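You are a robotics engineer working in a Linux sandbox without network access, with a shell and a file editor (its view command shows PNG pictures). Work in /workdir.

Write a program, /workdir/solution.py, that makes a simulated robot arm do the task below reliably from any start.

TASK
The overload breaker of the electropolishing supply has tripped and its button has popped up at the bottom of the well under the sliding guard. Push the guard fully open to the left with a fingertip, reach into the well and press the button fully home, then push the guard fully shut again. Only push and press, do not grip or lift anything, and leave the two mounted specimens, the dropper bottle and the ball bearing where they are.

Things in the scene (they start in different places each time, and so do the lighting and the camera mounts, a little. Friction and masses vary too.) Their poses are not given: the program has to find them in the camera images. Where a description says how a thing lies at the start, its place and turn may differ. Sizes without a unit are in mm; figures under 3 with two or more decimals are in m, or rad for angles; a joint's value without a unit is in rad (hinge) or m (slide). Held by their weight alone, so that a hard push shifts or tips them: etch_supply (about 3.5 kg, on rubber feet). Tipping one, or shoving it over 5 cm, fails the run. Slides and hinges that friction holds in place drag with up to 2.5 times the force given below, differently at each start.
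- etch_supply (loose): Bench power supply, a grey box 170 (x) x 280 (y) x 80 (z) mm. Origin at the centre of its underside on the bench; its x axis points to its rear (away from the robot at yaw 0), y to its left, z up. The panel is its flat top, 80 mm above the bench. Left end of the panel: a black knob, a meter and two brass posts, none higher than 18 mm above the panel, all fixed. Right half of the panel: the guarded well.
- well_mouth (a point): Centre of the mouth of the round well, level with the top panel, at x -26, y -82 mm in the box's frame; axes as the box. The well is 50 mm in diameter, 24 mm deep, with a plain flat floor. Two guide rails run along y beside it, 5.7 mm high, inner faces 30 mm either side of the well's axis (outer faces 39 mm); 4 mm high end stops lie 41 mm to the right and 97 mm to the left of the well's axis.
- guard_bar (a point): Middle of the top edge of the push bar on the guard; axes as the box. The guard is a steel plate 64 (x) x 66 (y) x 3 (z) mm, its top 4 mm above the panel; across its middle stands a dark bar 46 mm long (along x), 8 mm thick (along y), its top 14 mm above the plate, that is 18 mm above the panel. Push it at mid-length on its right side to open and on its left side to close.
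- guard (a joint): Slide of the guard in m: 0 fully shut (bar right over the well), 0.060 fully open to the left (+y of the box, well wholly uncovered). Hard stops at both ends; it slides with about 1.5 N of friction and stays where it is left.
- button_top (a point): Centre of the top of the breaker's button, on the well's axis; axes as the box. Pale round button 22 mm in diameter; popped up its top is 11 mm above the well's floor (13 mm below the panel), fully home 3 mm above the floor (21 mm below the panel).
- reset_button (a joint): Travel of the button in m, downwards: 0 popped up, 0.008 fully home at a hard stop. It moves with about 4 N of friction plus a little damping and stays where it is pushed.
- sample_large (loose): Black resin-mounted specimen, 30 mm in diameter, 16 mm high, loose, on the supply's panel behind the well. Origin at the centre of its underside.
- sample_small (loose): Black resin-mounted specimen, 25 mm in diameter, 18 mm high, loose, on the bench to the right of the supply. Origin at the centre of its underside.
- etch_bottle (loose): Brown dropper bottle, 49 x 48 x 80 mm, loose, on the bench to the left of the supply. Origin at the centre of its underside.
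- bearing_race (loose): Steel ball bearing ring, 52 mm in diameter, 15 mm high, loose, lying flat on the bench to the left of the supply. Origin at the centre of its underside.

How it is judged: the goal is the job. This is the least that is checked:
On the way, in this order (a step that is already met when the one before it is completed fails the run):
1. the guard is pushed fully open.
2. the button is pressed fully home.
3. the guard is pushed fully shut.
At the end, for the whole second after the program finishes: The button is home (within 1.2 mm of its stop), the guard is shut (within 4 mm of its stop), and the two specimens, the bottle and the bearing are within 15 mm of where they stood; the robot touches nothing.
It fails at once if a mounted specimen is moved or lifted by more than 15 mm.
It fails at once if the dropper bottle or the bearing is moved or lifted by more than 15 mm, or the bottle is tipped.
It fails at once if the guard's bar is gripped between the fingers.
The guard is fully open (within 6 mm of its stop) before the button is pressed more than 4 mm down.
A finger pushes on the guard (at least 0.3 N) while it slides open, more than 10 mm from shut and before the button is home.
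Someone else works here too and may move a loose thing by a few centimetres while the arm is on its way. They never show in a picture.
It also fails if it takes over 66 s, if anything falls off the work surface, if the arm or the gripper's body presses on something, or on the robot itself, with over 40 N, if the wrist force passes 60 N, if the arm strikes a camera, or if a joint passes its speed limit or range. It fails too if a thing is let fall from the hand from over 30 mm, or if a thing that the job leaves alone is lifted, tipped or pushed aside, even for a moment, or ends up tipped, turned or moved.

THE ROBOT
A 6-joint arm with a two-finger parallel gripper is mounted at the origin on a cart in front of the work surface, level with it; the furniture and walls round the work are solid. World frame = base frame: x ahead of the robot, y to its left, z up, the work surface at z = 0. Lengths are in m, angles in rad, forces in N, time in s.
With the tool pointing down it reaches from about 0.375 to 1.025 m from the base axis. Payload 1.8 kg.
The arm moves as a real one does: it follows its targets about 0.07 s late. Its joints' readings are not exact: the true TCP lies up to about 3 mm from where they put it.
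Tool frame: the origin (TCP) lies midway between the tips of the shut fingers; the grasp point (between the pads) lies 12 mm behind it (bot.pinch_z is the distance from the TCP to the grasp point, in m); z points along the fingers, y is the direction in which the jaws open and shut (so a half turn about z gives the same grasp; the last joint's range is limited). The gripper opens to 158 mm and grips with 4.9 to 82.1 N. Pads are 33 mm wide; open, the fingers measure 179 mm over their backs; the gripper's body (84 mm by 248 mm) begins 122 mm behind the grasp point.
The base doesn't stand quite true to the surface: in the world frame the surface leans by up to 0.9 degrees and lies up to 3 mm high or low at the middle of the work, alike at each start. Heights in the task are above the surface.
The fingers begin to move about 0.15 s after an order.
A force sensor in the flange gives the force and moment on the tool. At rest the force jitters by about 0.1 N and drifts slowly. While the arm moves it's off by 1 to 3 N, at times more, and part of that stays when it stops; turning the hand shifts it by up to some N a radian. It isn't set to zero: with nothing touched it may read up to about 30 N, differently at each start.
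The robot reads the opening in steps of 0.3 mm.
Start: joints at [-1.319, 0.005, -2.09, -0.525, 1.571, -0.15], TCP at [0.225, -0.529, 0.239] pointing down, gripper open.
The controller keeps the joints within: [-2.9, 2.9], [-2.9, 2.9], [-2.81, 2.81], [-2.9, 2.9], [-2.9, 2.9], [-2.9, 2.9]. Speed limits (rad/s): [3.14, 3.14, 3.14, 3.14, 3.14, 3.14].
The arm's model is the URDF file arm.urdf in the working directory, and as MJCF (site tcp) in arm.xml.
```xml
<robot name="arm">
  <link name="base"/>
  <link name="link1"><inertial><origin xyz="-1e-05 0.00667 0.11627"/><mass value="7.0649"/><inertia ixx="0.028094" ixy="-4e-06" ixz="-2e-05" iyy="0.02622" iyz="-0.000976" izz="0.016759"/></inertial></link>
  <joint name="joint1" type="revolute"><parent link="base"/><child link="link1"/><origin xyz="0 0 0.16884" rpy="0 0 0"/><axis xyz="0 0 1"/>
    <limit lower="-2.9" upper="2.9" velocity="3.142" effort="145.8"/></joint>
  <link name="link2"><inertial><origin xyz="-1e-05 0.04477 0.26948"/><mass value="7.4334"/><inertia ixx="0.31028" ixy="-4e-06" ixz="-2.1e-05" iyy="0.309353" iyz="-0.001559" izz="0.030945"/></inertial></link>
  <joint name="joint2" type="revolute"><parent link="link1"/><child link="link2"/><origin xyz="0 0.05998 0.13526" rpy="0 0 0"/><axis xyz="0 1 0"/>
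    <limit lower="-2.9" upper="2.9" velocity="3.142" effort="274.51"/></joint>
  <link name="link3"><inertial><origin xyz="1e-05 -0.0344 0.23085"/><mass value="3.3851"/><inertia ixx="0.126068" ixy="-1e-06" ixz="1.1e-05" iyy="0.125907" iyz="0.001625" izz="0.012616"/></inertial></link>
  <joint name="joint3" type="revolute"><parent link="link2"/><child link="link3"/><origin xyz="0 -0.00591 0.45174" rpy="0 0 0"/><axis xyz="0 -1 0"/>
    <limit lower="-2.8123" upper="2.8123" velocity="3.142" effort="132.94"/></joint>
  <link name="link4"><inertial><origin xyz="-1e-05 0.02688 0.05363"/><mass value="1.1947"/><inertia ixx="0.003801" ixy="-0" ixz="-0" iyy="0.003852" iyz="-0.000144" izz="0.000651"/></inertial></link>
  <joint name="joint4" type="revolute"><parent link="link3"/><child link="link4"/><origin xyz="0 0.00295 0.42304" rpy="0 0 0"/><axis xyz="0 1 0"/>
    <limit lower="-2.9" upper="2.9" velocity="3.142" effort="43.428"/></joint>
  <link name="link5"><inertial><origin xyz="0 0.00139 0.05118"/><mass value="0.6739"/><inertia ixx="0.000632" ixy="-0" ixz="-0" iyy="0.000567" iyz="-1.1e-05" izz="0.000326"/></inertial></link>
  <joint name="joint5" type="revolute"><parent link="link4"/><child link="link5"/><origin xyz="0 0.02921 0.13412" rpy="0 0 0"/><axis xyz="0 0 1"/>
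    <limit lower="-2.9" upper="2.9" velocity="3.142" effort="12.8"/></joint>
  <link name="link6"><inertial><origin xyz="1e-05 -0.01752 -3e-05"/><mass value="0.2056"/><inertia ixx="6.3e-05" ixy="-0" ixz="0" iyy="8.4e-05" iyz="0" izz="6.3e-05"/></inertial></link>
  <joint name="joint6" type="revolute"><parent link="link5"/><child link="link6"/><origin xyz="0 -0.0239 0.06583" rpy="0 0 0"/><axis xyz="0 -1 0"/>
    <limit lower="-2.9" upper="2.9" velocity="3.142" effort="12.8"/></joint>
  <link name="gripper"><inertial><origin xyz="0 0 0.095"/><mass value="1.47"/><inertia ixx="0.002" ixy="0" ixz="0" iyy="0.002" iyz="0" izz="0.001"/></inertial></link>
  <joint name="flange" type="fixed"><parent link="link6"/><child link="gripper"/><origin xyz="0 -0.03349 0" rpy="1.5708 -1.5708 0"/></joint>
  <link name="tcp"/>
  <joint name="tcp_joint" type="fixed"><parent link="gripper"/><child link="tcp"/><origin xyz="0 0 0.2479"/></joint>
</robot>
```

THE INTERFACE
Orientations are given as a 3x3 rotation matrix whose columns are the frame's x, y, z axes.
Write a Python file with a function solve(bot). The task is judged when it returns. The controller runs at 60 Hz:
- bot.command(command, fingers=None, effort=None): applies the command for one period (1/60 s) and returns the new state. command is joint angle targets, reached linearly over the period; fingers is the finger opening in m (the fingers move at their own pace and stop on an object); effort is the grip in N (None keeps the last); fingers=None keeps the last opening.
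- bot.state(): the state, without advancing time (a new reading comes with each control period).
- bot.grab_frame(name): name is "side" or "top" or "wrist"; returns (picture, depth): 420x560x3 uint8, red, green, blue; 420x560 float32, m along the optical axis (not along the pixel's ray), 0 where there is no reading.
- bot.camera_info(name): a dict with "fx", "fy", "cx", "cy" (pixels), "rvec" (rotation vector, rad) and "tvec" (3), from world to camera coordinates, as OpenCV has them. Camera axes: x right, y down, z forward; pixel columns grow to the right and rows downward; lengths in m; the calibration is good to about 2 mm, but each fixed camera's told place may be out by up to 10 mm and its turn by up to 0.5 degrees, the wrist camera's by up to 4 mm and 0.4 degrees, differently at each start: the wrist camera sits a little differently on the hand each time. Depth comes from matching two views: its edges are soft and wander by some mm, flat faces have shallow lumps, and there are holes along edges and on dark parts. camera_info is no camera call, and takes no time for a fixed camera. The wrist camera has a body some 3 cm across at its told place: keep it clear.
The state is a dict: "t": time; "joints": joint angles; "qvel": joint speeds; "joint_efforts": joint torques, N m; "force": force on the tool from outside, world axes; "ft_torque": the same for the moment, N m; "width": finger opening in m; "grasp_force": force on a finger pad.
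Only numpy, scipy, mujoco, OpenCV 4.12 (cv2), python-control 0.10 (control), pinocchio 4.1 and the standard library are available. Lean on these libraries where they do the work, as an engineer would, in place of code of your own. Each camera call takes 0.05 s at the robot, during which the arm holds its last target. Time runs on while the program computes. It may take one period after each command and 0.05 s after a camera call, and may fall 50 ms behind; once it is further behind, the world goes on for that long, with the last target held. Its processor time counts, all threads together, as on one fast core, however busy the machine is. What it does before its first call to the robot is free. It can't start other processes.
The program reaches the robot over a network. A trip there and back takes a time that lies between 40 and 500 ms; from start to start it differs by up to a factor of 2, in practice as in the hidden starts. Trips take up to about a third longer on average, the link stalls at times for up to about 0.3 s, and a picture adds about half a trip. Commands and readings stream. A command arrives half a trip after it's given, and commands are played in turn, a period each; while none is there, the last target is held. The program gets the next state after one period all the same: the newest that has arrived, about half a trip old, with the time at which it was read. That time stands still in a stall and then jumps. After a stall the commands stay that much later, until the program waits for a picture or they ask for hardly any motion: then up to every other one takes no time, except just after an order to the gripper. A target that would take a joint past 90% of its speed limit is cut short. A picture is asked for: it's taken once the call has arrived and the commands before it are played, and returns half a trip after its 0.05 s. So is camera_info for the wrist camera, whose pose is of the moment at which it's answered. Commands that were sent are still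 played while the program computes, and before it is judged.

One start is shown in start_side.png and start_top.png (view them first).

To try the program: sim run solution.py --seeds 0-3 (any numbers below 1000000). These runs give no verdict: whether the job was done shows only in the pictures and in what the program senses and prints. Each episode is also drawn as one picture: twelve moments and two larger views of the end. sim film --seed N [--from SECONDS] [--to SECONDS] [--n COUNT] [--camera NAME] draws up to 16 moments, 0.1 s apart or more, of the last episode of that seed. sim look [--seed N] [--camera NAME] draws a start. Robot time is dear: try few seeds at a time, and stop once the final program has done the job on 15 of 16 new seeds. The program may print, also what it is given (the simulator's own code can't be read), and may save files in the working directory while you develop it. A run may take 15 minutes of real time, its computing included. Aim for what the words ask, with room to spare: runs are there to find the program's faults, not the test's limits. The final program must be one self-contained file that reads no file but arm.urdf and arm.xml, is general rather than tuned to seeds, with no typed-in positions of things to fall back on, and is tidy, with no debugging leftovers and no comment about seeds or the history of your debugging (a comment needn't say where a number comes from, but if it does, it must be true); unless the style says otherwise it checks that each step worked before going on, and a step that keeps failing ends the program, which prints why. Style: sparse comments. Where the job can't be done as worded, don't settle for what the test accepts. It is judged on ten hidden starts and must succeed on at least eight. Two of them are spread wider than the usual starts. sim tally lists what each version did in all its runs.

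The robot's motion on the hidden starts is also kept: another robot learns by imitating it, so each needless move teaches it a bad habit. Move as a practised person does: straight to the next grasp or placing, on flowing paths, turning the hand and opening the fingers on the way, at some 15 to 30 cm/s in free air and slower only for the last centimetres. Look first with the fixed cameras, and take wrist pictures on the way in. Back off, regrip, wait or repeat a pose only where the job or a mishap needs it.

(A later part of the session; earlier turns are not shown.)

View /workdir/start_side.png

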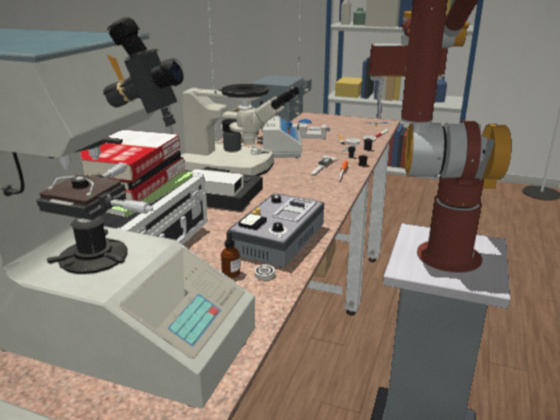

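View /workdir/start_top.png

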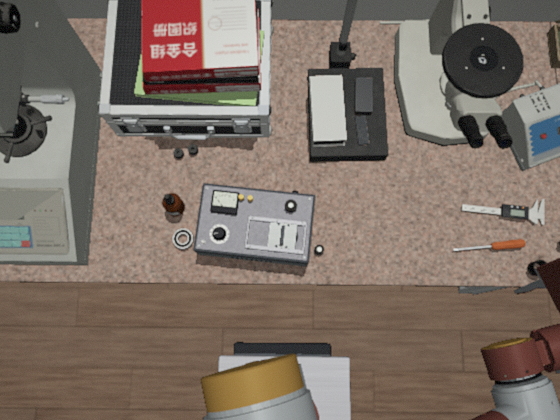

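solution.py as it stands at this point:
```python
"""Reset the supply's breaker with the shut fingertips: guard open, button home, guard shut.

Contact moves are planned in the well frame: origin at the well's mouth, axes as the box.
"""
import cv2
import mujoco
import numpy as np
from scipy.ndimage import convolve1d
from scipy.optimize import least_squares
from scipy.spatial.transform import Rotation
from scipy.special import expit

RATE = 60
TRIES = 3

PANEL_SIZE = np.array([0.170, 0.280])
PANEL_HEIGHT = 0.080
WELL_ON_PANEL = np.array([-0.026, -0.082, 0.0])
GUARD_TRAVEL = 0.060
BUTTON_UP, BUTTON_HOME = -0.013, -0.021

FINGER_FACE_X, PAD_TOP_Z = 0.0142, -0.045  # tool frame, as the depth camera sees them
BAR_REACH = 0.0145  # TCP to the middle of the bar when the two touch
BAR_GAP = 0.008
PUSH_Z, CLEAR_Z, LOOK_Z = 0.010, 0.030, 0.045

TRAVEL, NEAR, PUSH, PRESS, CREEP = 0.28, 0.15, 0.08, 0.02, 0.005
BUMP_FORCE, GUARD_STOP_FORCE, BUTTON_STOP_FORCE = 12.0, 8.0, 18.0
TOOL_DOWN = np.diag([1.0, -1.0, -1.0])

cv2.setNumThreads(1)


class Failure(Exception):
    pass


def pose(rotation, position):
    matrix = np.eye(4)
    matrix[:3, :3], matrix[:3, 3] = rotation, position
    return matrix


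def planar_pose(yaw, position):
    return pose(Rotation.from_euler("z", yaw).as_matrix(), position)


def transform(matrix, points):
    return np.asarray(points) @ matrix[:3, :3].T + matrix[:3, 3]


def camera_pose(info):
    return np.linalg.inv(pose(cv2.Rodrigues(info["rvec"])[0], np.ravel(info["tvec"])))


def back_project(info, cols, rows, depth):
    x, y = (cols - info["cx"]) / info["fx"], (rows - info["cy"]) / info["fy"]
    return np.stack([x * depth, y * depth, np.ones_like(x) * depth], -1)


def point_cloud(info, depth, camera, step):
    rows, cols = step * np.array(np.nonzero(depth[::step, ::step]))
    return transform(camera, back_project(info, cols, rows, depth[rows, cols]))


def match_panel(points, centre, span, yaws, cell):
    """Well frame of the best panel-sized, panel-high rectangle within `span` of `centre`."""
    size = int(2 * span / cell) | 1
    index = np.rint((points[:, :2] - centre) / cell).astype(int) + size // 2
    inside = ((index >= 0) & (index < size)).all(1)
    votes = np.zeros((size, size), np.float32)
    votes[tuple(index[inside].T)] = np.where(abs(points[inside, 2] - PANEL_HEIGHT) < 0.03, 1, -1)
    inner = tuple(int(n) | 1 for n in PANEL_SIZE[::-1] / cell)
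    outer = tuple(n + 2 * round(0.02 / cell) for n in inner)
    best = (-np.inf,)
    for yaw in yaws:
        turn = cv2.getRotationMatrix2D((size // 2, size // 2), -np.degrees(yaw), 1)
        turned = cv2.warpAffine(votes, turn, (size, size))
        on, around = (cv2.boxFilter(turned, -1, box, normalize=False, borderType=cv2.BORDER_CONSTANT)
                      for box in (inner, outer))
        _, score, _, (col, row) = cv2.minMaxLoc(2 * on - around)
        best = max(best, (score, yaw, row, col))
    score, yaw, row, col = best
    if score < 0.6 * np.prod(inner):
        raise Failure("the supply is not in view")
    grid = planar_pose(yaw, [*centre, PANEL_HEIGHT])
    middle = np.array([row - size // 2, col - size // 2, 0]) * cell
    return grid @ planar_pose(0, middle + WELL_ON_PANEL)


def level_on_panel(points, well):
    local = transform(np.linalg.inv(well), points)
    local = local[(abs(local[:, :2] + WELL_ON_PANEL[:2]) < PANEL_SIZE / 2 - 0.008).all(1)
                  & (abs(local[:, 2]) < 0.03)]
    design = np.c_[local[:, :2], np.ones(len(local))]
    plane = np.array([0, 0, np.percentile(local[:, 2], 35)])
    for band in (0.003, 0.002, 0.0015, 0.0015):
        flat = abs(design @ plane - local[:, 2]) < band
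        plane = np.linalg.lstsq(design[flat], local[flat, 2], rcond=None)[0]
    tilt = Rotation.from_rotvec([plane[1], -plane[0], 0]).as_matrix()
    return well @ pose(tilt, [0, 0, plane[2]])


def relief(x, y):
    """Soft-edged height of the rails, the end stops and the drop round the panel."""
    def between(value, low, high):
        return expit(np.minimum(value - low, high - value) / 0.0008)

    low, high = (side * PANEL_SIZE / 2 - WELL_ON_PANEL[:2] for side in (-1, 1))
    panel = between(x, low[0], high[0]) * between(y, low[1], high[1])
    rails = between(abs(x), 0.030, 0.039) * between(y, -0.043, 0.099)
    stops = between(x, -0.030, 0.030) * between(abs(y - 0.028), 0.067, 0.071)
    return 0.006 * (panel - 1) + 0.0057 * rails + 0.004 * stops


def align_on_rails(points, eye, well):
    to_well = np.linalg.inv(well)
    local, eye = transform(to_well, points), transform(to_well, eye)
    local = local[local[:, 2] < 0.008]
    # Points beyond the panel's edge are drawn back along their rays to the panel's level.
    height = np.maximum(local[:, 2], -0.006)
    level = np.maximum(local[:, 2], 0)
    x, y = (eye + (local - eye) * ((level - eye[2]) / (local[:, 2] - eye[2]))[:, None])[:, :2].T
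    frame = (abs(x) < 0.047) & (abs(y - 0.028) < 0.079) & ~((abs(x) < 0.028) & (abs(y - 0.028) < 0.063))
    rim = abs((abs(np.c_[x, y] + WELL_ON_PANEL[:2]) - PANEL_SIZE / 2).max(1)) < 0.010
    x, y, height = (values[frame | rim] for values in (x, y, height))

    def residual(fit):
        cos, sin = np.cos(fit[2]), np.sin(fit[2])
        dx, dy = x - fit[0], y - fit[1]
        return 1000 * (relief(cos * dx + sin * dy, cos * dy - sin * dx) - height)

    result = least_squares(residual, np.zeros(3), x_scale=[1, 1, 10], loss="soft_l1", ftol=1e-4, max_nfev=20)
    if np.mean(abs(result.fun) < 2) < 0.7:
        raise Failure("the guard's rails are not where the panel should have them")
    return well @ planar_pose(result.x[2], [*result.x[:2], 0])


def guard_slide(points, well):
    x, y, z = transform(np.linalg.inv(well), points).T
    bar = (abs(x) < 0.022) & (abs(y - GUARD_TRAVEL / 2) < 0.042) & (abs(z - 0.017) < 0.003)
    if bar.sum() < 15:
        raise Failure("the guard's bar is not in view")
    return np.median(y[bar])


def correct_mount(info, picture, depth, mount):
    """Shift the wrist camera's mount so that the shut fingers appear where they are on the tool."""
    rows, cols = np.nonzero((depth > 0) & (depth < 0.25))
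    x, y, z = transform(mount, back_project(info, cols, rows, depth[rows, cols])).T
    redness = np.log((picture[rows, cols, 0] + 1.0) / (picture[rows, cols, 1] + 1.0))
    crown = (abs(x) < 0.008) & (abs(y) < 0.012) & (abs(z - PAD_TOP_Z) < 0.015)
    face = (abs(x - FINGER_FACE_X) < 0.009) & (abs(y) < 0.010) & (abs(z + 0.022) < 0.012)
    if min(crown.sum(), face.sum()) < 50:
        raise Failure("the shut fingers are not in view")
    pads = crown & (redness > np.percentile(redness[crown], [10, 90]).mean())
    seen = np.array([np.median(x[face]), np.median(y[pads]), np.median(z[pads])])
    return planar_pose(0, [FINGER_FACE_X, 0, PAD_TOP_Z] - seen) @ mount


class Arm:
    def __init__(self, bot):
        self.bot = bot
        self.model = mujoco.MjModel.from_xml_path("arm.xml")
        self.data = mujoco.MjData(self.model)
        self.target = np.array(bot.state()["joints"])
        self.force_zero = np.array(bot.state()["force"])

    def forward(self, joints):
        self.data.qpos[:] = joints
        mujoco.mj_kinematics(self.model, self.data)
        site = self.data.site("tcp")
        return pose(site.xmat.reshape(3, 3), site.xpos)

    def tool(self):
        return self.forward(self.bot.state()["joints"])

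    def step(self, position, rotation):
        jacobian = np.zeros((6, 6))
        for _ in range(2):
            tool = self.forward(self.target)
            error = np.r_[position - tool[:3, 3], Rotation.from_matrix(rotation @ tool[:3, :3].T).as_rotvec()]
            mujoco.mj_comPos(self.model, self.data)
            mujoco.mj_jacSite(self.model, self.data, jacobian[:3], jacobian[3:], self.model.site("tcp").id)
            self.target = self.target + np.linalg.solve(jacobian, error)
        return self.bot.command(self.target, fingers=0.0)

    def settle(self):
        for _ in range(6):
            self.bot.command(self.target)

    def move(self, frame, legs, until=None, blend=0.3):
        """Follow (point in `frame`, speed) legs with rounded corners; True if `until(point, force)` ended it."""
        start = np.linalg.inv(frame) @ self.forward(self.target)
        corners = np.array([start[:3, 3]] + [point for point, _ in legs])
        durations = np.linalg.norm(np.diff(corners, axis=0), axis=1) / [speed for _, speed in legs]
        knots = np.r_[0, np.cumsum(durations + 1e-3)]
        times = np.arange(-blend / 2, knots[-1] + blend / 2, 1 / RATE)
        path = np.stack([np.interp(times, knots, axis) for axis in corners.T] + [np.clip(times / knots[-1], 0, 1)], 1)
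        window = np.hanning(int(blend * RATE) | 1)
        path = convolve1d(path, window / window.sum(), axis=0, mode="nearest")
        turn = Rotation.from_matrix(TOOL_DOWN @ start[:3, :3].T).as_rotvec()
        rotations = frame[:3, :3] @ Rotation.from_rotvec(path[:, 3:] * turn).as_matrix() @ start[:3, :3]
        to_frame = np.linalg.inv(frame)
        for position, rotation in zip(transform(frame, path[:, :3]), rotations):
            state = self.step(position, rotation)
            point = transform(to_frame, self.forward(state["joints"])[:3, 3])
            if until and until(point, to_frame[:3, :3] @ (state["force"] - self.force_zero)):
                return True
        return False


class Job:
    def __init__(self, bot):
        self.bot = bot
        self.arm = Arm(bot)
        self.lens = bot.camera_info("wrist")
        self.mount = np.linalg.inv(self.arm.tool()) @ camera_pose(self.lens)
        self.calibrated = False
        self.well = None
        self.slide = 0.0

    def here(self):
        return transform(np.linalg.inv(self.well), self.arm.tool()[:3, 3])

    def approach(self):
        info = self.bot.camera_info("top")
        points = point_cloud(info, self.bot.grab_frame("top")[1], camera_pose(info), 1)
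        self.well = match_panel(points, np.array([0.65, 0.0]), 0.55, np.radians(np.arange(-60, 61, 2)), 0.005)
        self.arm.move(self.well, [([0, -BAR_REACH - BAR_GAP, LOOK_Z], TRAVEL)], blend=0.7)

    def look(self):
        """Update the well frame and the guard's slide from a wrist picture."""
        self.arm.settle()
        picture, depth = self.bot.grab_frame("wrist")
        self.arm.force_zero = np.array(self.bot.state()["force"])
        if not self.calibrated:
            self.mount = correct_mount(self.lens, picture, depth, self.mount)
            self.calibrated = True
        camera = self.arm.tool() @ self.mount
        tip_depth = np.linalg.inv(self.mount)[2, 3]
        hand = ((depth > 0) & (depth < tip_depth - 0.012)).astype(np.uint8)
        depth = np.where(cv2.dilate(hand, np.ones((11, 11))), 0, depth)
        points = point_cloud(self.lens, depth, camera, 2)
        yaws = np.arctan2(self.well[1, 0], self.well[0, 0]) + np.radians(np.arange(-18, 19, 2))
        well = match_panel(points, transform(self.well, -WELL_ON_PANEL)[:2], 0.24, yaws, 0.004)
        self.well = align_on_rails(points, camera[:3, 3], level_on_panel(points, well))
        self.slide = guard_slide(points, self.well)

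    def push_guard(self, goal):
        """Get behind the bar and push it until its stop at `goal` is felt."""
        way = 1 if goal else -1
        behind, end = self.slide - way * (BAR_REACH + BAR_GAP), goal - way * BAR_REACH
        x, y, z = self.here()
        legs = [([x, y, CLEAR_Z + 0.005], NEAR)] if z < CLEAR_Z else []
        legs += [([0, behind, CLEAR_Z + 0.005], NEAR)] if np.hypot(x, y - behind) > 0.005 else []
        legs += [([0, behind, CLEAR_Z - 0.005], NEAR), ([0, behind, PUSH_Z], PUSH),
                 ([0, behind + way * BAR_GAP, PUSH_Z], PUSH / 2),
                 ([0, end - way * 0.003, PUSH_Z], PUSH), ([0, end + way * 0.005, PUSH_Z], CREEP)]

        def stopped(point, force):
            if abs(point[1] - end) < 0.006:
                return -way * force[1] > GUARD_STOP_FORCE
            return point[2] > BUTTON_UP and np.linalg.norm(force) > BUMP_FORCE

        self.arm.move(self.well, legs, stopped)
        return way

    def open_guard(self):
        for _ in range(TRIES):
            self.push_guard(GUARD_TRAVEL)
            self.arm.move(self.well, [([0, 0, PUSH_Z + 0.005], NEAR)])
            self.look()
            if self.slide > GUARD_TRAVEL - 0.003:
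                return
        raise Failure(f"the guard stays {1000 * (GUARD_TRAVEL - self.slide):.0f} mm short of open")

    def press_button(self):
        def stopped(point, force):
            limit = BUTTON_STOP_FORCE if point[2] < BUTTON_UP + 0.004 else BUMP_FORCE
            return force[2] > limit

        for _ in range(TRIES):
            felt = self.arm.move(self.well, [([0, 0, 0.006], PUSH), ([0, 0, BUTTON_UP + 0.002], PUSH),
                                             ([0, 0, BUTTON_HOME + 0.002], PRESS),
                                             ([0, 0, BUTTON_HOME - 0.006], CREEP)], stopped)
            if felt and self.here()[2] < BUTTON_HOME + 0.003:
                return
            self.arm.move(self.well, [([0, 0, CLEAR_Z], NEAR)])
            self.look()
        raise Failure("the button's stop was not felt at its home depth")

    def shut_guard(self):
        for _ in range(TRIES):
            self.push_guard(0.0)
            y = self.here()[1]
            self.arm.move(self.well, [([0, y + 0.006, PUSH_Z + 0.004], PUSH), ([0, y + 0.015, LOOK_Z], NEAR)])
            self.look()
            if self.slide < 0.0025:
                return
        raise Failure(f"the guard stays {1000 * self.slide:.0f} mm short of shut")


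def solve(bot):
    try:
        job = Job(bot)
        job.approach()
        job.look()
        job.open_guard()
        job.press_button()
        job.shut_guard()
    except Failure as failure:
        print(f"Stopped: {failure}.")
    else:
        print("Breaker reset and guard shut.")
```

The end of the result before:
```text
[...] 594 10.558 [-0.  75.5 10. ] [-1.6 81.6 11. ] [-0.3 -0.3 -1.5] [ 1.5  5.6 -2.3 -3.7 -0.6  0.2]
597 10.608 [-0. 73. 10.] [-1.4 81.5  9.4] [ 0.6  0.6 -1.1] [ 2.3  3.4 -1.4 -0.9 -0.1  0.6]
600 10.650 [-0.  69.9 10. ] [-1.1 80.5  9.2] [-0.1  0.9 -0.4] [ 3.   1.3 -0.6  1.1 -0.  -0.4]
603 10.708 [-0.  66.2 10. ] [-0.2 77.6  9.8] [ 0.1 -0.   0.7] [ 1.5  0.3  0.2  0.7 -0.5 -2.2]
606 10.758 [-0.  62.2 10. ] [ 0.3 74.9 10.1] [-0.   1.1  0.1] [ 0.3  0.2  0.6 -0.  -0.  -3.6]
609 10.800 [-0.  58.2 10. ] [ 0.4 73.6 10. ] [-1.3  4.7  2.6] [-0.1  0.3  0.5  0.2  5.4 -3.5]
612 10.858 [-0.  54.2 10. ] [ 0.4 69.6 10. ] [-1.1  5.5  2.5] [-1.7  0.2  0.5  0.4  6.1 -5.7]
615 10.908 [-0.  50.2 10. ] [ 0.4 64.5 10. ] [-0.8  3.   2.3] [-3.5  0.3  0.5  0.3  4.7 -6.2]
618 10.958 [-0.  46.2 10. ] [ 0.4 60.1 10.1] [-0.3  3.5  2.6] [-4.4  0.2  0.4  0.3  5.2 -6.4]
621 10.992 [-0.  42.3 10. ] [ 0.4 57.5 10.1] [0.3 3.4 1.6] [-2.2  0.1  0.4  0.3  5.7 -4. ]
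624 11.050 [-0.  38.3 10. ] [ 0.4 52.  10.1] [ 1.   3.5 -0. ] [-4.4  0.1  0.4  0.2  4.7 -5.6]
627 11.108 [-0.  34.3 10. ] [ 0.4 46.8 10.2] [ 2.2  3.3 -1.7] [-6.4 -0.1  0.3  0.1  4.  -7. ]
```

```bash
cd /workdir; cat > dev/id.py <<'E'
import sys,glob,pickle,time;sys.path.insert(0,'.')
from solution import *
np.set_printoptions(precision=3,suppress=True,linewidth=250)
m=mujoco.MjModel.from_xml_path('arm.xml');d=mujoco.MjData(m)
from scipy.signal import savgol_filter
for f in sorted(glob.glob('dev/r_*')):
    S,F,EV,lens,m0,m1=pickle.load(open(f,'rb'))
    e=[e for e in EV if e[0]=='press_button'][0]
    for seg in (S[:EV[0][3]],S[e[2]:e[2]+330]):
        Q=np.array([q for q,s in seg]);t=np.array([s['t'] for q,s in seg]);tc=np.arange(len(Q))/60;tc+=np.median(t-tc)
        q=np.array([s['joints'] for _,s in seg]);v=np.array([s['qvel'] for _,s in seg]);tau=np.array([s['joint_efforts'] for _,s in seg])
        G=[]
        for a,b in zip(q,v):d.qpos[:]=a;d.qvel[:]=0;mujoco.mj_forward(m,d);G.append(d.qfrc_bias.copy())
        tau=tau-np.array(G)
        for j in range(6):
            best=[]
            for dl in np.arange(0,.25,.005):
                qc=np.interp(t,tc+dl,Q[:,j]);vc=np.interp(t,tc+dl,np.gradient(Q[:,j])*60)
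                A=np.c_[qc-q[:,j],-v[:,j],vc*0,np.ones(len(t))][15:];w=np.linalg.lstsq(A,tau[15:,j],rcond=None)[0]
                best.append(((A@w-tau[15:,j]).std(),dl,w))
            r,dl,w=min(best,key=lambda x:x[0]);print(j,'res %.3f of %.3f delay %.3f'%(r,tau[:,j].std(),dl),w,'kd/kp %.3f'%(w[1]/w[0]))
        print()
E
python3 dev/id.py
```

```text
0 res 0.817 of 4.052 delay 0.135 [1331.681   50.472    0.       6.775] kd/kp 0.038
1 res 3.068 of 13.851 delay 0.155 [3433.816   75.602    0.     -17.959] kd/kp 0.022
2 res 1.033 of 4.687 delay 0.170 [1774.005    6.701   -0.      -2.069] kd/kp 0.004
3 res 0.459 of 1.938 delay 0.180 [883.63   -3.455   0.      1.466] kd/kp -0.004
4 res 0.108 of 0.135 delay 0.130 [47.948 -1.93   0.     0.281] kd/kp -0.040
5 res 0.076 of 0.246 delay 0.245 [44.517 -3.429  0.    -0.676] kd/kp -0.077

0 res 4.939 of 7.587 delay 0.000 [198.782 -15.907   0.     -4.148] kd/kp -0.080
1 res 8.291 of 14.001 delay 0.075 [2331.341  123.987    0.       3.237] kd/kp 0.053
2 res 3.041 of 5.492 delay 0.100 [1131.769   56.001    0.      -4.116] kd/kp 0.049
3 res 1.606 of 2.501 delay 0.085 [236.303   6.192   0.     -1.28 ] kd/kp 0.026
4 res 0.492 of 0.815 delay 0.140 [266.925  -1.911   0.     -0.713] kd/kp -0.007
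5 res 0.555 of 0.717 delay 0.155 [51.504 -3.511  0.     0.017] kd/kp -0.068

0 res 1.570 of 3.636 delay 0.000 [154.936  19.54    0.      9.055] kd/kp 0.126
1 res 4.801 of 15.725 delay 0.100 [1477.838   39.847    0.     -12.64 ] kd/kp 0.027
2 res 2.079 of 6.904 delay 0.095 [750.865  19.611   0.     -1.601] kd/kp 0.026
3 res 0.758 of 1.653 delay 0.175 [593.696  -5.954   0.     -0.177] kd/kp -0.010
4 res 0.141 of 0.182 delay 0.015 [137.154  -0.436   0.      0.26 ] kd/kp -0.003
5 res 0.123 of 0.656 delay 0.145 [240.854  -3.35    0.     -0.401] kd/kp -0.014

0 res 3.774 of 6.990 delay 0.050 [482.753  -6.218   0.     -6.595] kd/kp -0.013
1 res 6.598 of 13.029 delay 0.090 [2760.534  117.562    0.       9.497] kd/kp 0.043
2 res 3.733 of 6.284 delay 0.150 [2803.102   49.71     0.      -2.418] kd/kp 0.018
3 res 1.641 of 2.417 delay 0.180 [322.426 -17.252   0.     -1.164] kd/kp -0.054
4 res 0.574 of 0.643 delay 0.000 [149.544  -6.775   0.     -0.597] kd/kp -0.045
5 res 0.284 of 0.534 delay 0.145 [227.738  -3.314   0.     -0.381] kd/kp -0.015
```

```bash
cd /workdir; python3 - <<'E'
s=open('solution.py').read()
a=s.index('    def push_guard');b=s.index('def solve')
s=s[:a]+'''    def back_off(self):
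        x, y, _ = self.here()
        self.arm.move(self.well, [([x, y, PUSH_Z], GENTLE), ([x, y, LOOK_Z], NEAR)][int(self.here()[2] > 0):])

    def push_guard(self, goal):
        """Get behind the bar and push it towards `goal`; True if the stop was felt there."""
        way = 1 if goal else -1
        behind, end = self.slide - way * (BAR_REACH + BAR_GAP), goal - way * BAR_REACH
        legs = []
        if self.here()[2] < 0:
            legs += [([0, 0, 0.006], GENTLE), ([0, 0, CLEAR_Z], NEAR)]
        legs += [([0, behind, CLEAR_Z], NEAR), ([0, behind, PUSH_Z], PUSH),
                 ([0, behind + way * BAR_GAP, PUSH_Z], GENTLE),
                 ([0, end, PUSH_Z], PUSH), ([0, end + way * 0.012, PUSH_Z], GUARD_CREEP)]

        def at_end(point):
            return abs(point[1] - end) < 0.005 and point[2] < PUSH_Z + 0.006

        def stopped(point, force):
            if at_end(point):
                return -way * force[1] > GUARD_STOP_FORCE
            return point[2] > BUTTON_UP and np.linalg.norm(force) > BUMP_FORCE

        return self.arm.move(self.well, legs, stopped) and at_end(self.here())

    def slide_guard(self, goal, retreat):
        for _ in range(TRIES):
            felt = self.push_guard(goal)
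            if felt:
                self.arm.move(self.well, retreat)
            else:
                self.back_off()
            self.look()
            if abs(self.slide - goal) < (0.004 if felt else 0.002):
                return
            if self.here()[2] < CLEAR_Z:
                self.back_off()
        raise Failure(f"the guard stays at {1000 * self.slide:.0f} mm instead of {1000 * goal:.0f} mm")

    def press_button(self):
        def at_home(point):
            return point[2] < BUTTON_HOME + 0.004

        def stopped(point, force):
            nonlocal drag
            if at_home(point):
                return force[2] > drag + BUTTON_STOP_RISE
            drag = max(drag, force[2])
            return force[2] > (BUMP_FORCE if point[2] > BUTTON_UP + 0.004 else BUTTON_JAM_FORCE)

        for _ in range(TRIES):
            drag = BUTTON_DRAG
            height = self.here()[2]
            legs = [([0, 0, height], NEAR)] if height > CLEAR_Z else []
            legs += [([0, 0, BUTTON_UP], GENTLE), ([0, 0, BUTTON_HOME + 0.001], PRESS),
                     ([0, 0, BUTTON_HOME - 0.007], BUTTON_CREEP)]
            if self.arm.move(self.well, legs, stopped) and at_home(self.here()):
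                return
            self.back_off()
            self.look()
        raise Failure("the button's stop was not felt at its home depth")


'''+s[b:]
s=s.replace('''        job.open_guard()
        job.press_button()
        job.shut_guard()
''','''        job.slide_guard(GUARD_TRAVEL, retreat=[([0, 0, PUSH_Z + 0.005], NEAR)])
        job.press_button()
        job.slide_guard(0.0, retreat=[([0, BAR_REACH + BAR_GAP, PUSH_Z], PUSH), ([0, 0.030, LOOK_Z], NEAR)])
''')
s=s.replace('''        x, y, _ = self.here()
        self.arm.move(self.well, [([x, y, PUSH_Z], GENTLE), ([x, y, LOOK_Z], NEAR)][int(self.here()[2] > 0):])
''','''        x, y, z = self.here()
        self.arm.move(self.well, [([x, y, max(z, 0) + 0.006], GENTLE), ([x, y, LOOK_Z], NEAR)])
''')
a=s.index('BAR_REACH =');b=s.index('TOOL_DOWN =')
s=s[:a]+'''BAR_REACH = 0.015  # TCP to the middle of the bar when the two touch
BAR_GAP = 0.009
PUSH_Z, CLEAR_Z, LOOK_Z = 0.011, 0.036, 0.045

TRAVEL, NEAR, PUSH = 0.28, 0.15, 0.08
GENTLE = 0.035  # faster starts swing the fingertips against the well's wall
PRESS, GUARD_CREEP, BUTTON_CREEP = 0.015, 0.010, 0.004
BUMP_FORCE, GUARD_STOP_FORCE = 12.0, 6.5
BUTTON_DRAG, BUTTON_STOP_RISE, BUTTON_JAM_FORCE = 4.0, 5.0, 20.0
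'''+s[b:]
s=s.replace('blend=0.3','blend=0.45')
open('solution.py','w').write(s)
E
(cat solution.py; echo EXTRA=1; cat dev/tail.py) > dev/t.py; sim run dev/t.py --seeds 0,3,4,5 || sim run dev/t.py --seeds 2-5; python3 dev/tr.py 4
cat > dev/ck.py <<'E'
import sys,glob,pickle,time;sys.path.insert(0,'.')
from solution import *
np.set_printoptions(precision=1,suppress=True,linewidth=250)
class B:
    def state(s):return dict(joints=np.zeros(6),force=np.zeros(3))
A=Arm(B())
for f in sorted(glob.glob('dev/r_*'))[-int(sys.argv[1]):]:
    S,F,EV,lens,m0,m1=pickle.load(open(f,'rb'))
    e=[e for e in EV if e[0]=='press_button'][-1];wi=np.linalg.inv(e[4])
    M=np.array([transform(wi,A.forward(s['joints'])[:3,3]) for q,s in S])*1e3;Fo=np.array([wi[:3,:3]@(s['force']-e[6]) for q,s in S])
    k=M[:,2]<1;i=np.arange(len(M));ov=(i>e[3])&(abs(M[:,1]-60)<16)&(i<e[3]+130)
    out=k&(i>e[3])&(M[:,2]>M[:,2].min()+1.5)
    ex=''
    if F[0][0]=='wrist':
        im=F[0][1][0];xs=[]
        for y in (-79,79):
            X,Z=np.meshgrid(np.arange(-30,30,.2),np.arange(-35,-15,.5));Q=transform(np.linalg.inv(m1),np.stack([X,X*0+y,Z],-1)/1e3)
            a=cv2.remap(im,(Q[...,0]/Q[...,2]*lens['fx']+lens['cx']).astype('f4'),(Q[...,1]/Q[...,2]*lens['fy']+lens['cy']).astype('f4'),1).astype(float).mean(0)
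            g=np.gradient(a[:,1]);r=np.gradient(a[:,0]-a[:,1])
            xs+=[X[0,45+g[45:100].argmin()],X[0,200+r[200:250].argmin()]]
        ex='pad edges %s centre %.1f'%(np.array(xs),np.mean(xs))
    print('in well x',M[k,0].min().round(1),M[k,0].max().round(1),'y',M[k,1].min().round(1),M[k,1].max().round(1),'zmin %.1f'%M[:,2].min(),'F out',abs(Fo[out]).max(0),'over bar %.1f'%M[ov,2].min(),ex)
E
python3 dev/ck.py 6
```

View /workdir/dev/a.png

```text
seed 0: ran (14.1 s)
  peaks (forces smoothed over 0.04 s; joint_speed as a share of its limit): {'wrist_N': 23.62, 'joint_speed': 0.18}
  printed:
     2.52 approach () well [ 423.1 -161.9   80.   -14. ] slide 0.0 here [  0.8 -25.5  48.3] -> None
     2.77 look () well [ 406.  -155.3   75.9  -16.7] slide -1.3 here [ 19.2 -24.6  50.7] -> None
     4.74 push_guard (0.06,) well [ 406.  -155.3   75.9  -16.7] slide -1.3 here [-0.5 43.4 11. ] -> True
     5.78 look () well [ 406.7 -156.4   76.3  -16.8] slide 58.0 here [-1.1  2.2 15.3] -> None
     7.97 press_button () well [ 406.7 -156.4   76.3  -16.8] slide 58.0 here [  0.1  -0.  -21.8] -> None
    11.66 push_guard (0.0,) well [ 406.7 -156.4   76.3  -16.8] slide 58.0 here [-0.6 13.4 10.6] -> True
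    12.77 look () well [ 406.9 -156.8   76.3  -16.4] slide 0.7 here [-1.  28.9 44.7] -> None
    Breaker reset and guard shut.
    mount shift [ 1.6 -1.6  0.4]
seed 3: ran (14.07 s, 0.06 s of it while the program computed)
  peaks (forces smoothed over 0.04 s; joint_speed as a share of its limit): {'wrist_N': 25.61, 'joint_speed': 0.19}
  printed:
     2.67 approach () well [ 452.  -121.1   80.     4. ] slide 0.0 here [ -1.7 -22.9  45. ] -> None
     2.89 look () well [ 443.2 -109.3   76.5    2.9] slide -0.8 here [  7.8 -35.1  49.4] -> None
     4.88 push_guard (0.06,) well [ 443.2 -109.3   76.5    2.9] slide -0.8 here [ 0.  44.4 11.6] -> True
     5.90 look () well [ 442.8 -109.5   76.3    2.9] slide 58.1 here [ 0.2  0.7 16.1] -> None
     8.06 press_button () well [ 442.8 -109.5   76.3    2.9] slide 58.1 here [  0.1  -0.2 -21.5] -> None
    11.65 push_guard (0.0,) well [ 442.8 -109.5   76.3    2.9] slide 58.1 here [-0.6 13.5 10.4] -> True
    12.75 look () well [ 443.2 -109.8   76.4    3. ] slide -0.2 here [-0.4 28.9 44.8] -> None
    Breaker reset and guard shut.
    mount shift [-1.1 -0.5  1.3]
seed 4: ran (14.31 s, 0.05 s of it while the program computed)
  peaks (forces smoothed over 0.04 s; joint_speed as a share of its limit): {'wrist_N': 25.6, 'joint_speed': 0.19}
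  printed:
     2.60 approach () well [ 458.8 -155.3   80.   -16. ] slide 0.0 here [ -0.5 -25.9  47.7] -> None
     2.86 look () well [ 463.6 -154.    75.3  -14.2] slide 8.7 here [ -6.  -25.6  50.5] -> None
     4.86 push_guard (0.06,) well [ 463.6 -154.    75.3  -14.2] slide 8.7 here [-0.2 43.4 11.1] -> True
     5.97 look () well [ 462.8 -154.3   75.9  -14.6] slide 58.2 here [ 0.   2.1 14.8] -> None
     8.22 press_button () well [ 462.8 -154.3   75.9  -14.6] slide 58.2 here [  0.2  -0.  -21.7] -> None
    11.79 push_guard (0.0,) well [ 462.8 -154.3   75.9  -14.6] slide 58.2 here [-0.3 13.8 10.7] -> True
    12.93 look () well [ 464.  -154.1   76.   -14.3] slide 0.3 here [-1.5 28.2 44.9] -> None
    Breaker reset and guard shut.
    mount shift [-2.  -1.  -3.9]
seed 5: ran (14.59 s)
  peaks (forces smoothed over 0.04 s; joint_speed as a share of its limit): {'wrist_N': 21.83, 'joint_speed': 0.21}
  printed:
     3.17 approach () well [480.  -29.4  80.   -6. ] slide 0.0 here [ -1.6 -24.4  46.1] -> None
     3.40 look () well [472.  -24.6  77.1  -7.6] slide 5.9 here [  8.3 -26.9  48.7] -> None
     5.33 push_guard (0.06,) well [472.  -24.6  77.1  -7.6] slide 5.9 here [-0.7 44.1 10.6] -> True
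     6.35 look () well [471.5 -25.3  77.1  -7.3] slide 58.1 here [ 0.7  1.5 16.1] -> None
     8.47 press_button () well [471.5 -25.3  77.1  -7.3] slide 58.1 here [  0.   -0.1 -21.5] -> None
    12.15 push_guard (0.0,) well [471.5 -25.3  77.1  -7.3] slide 58.1 here [-0.7 13.9 10.5] -> True
    13.27 look () well [471.2 -25.   76.8  -7.4] slide 0.6 here [-0.3 27.5 45.3] -> None
    Breaker reset and guard shut.
    mount shift [-4.2 -1.6 -1.3]
seed 0 drawn, picture: /workdir/pics/film_15_0.png
seed 3 drawn, picture: /workdir/pics/film_15_3.png
seed 4 drawn, picture: /workdir/pics/film_15_4.png
seed 5 drawn, picture: /workdir/pics/film_15_5.png
4 run
in well x -7.7 3.0 y -0.9 1.3 zmin -21.5 F out [ 5.7  3.6 10.4] over bar 9.2 pad edges [-16.2  15.2 -16.   15.4] centre -0.4
in well x -4.4 2.7 y -0.6 1.0 zmin -21.9 F out [2.  2.  4.7] over bar 10.0 pad edges [-16.4  15.2 -15.4  15.8] centre -0.2
in well x -3.4 0.3 y -0.2 0.6 zmin -21.9 F out [1.2 1.1 1.2] over bar 34.4 pad edges [-16.   15.4 -15.6  15.6] centre -0.2
in well x -3.1 0.7 y -0.3 1.4 zmin -21.6 F out [0.9 0.9 2. ] over bar 34.9 pad edges [-16.4  15.  -16.   15. ] centre -0.6
in well x -3.2 1.0 y -0.5 0.5 zmin -21.8 F out [0.8 0.9 0.9] over bar 35.8 pad edges [-16.2  15.2 -16.2  15.2] centre -0.5
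in well x -3.3 0.7 y -0.4 0.5 zmin -21.6 F out [1.6 1.4 1.5] over bar 35.7 pad edges [-16.   15.  -16.6  14.6] centre -0.8
```

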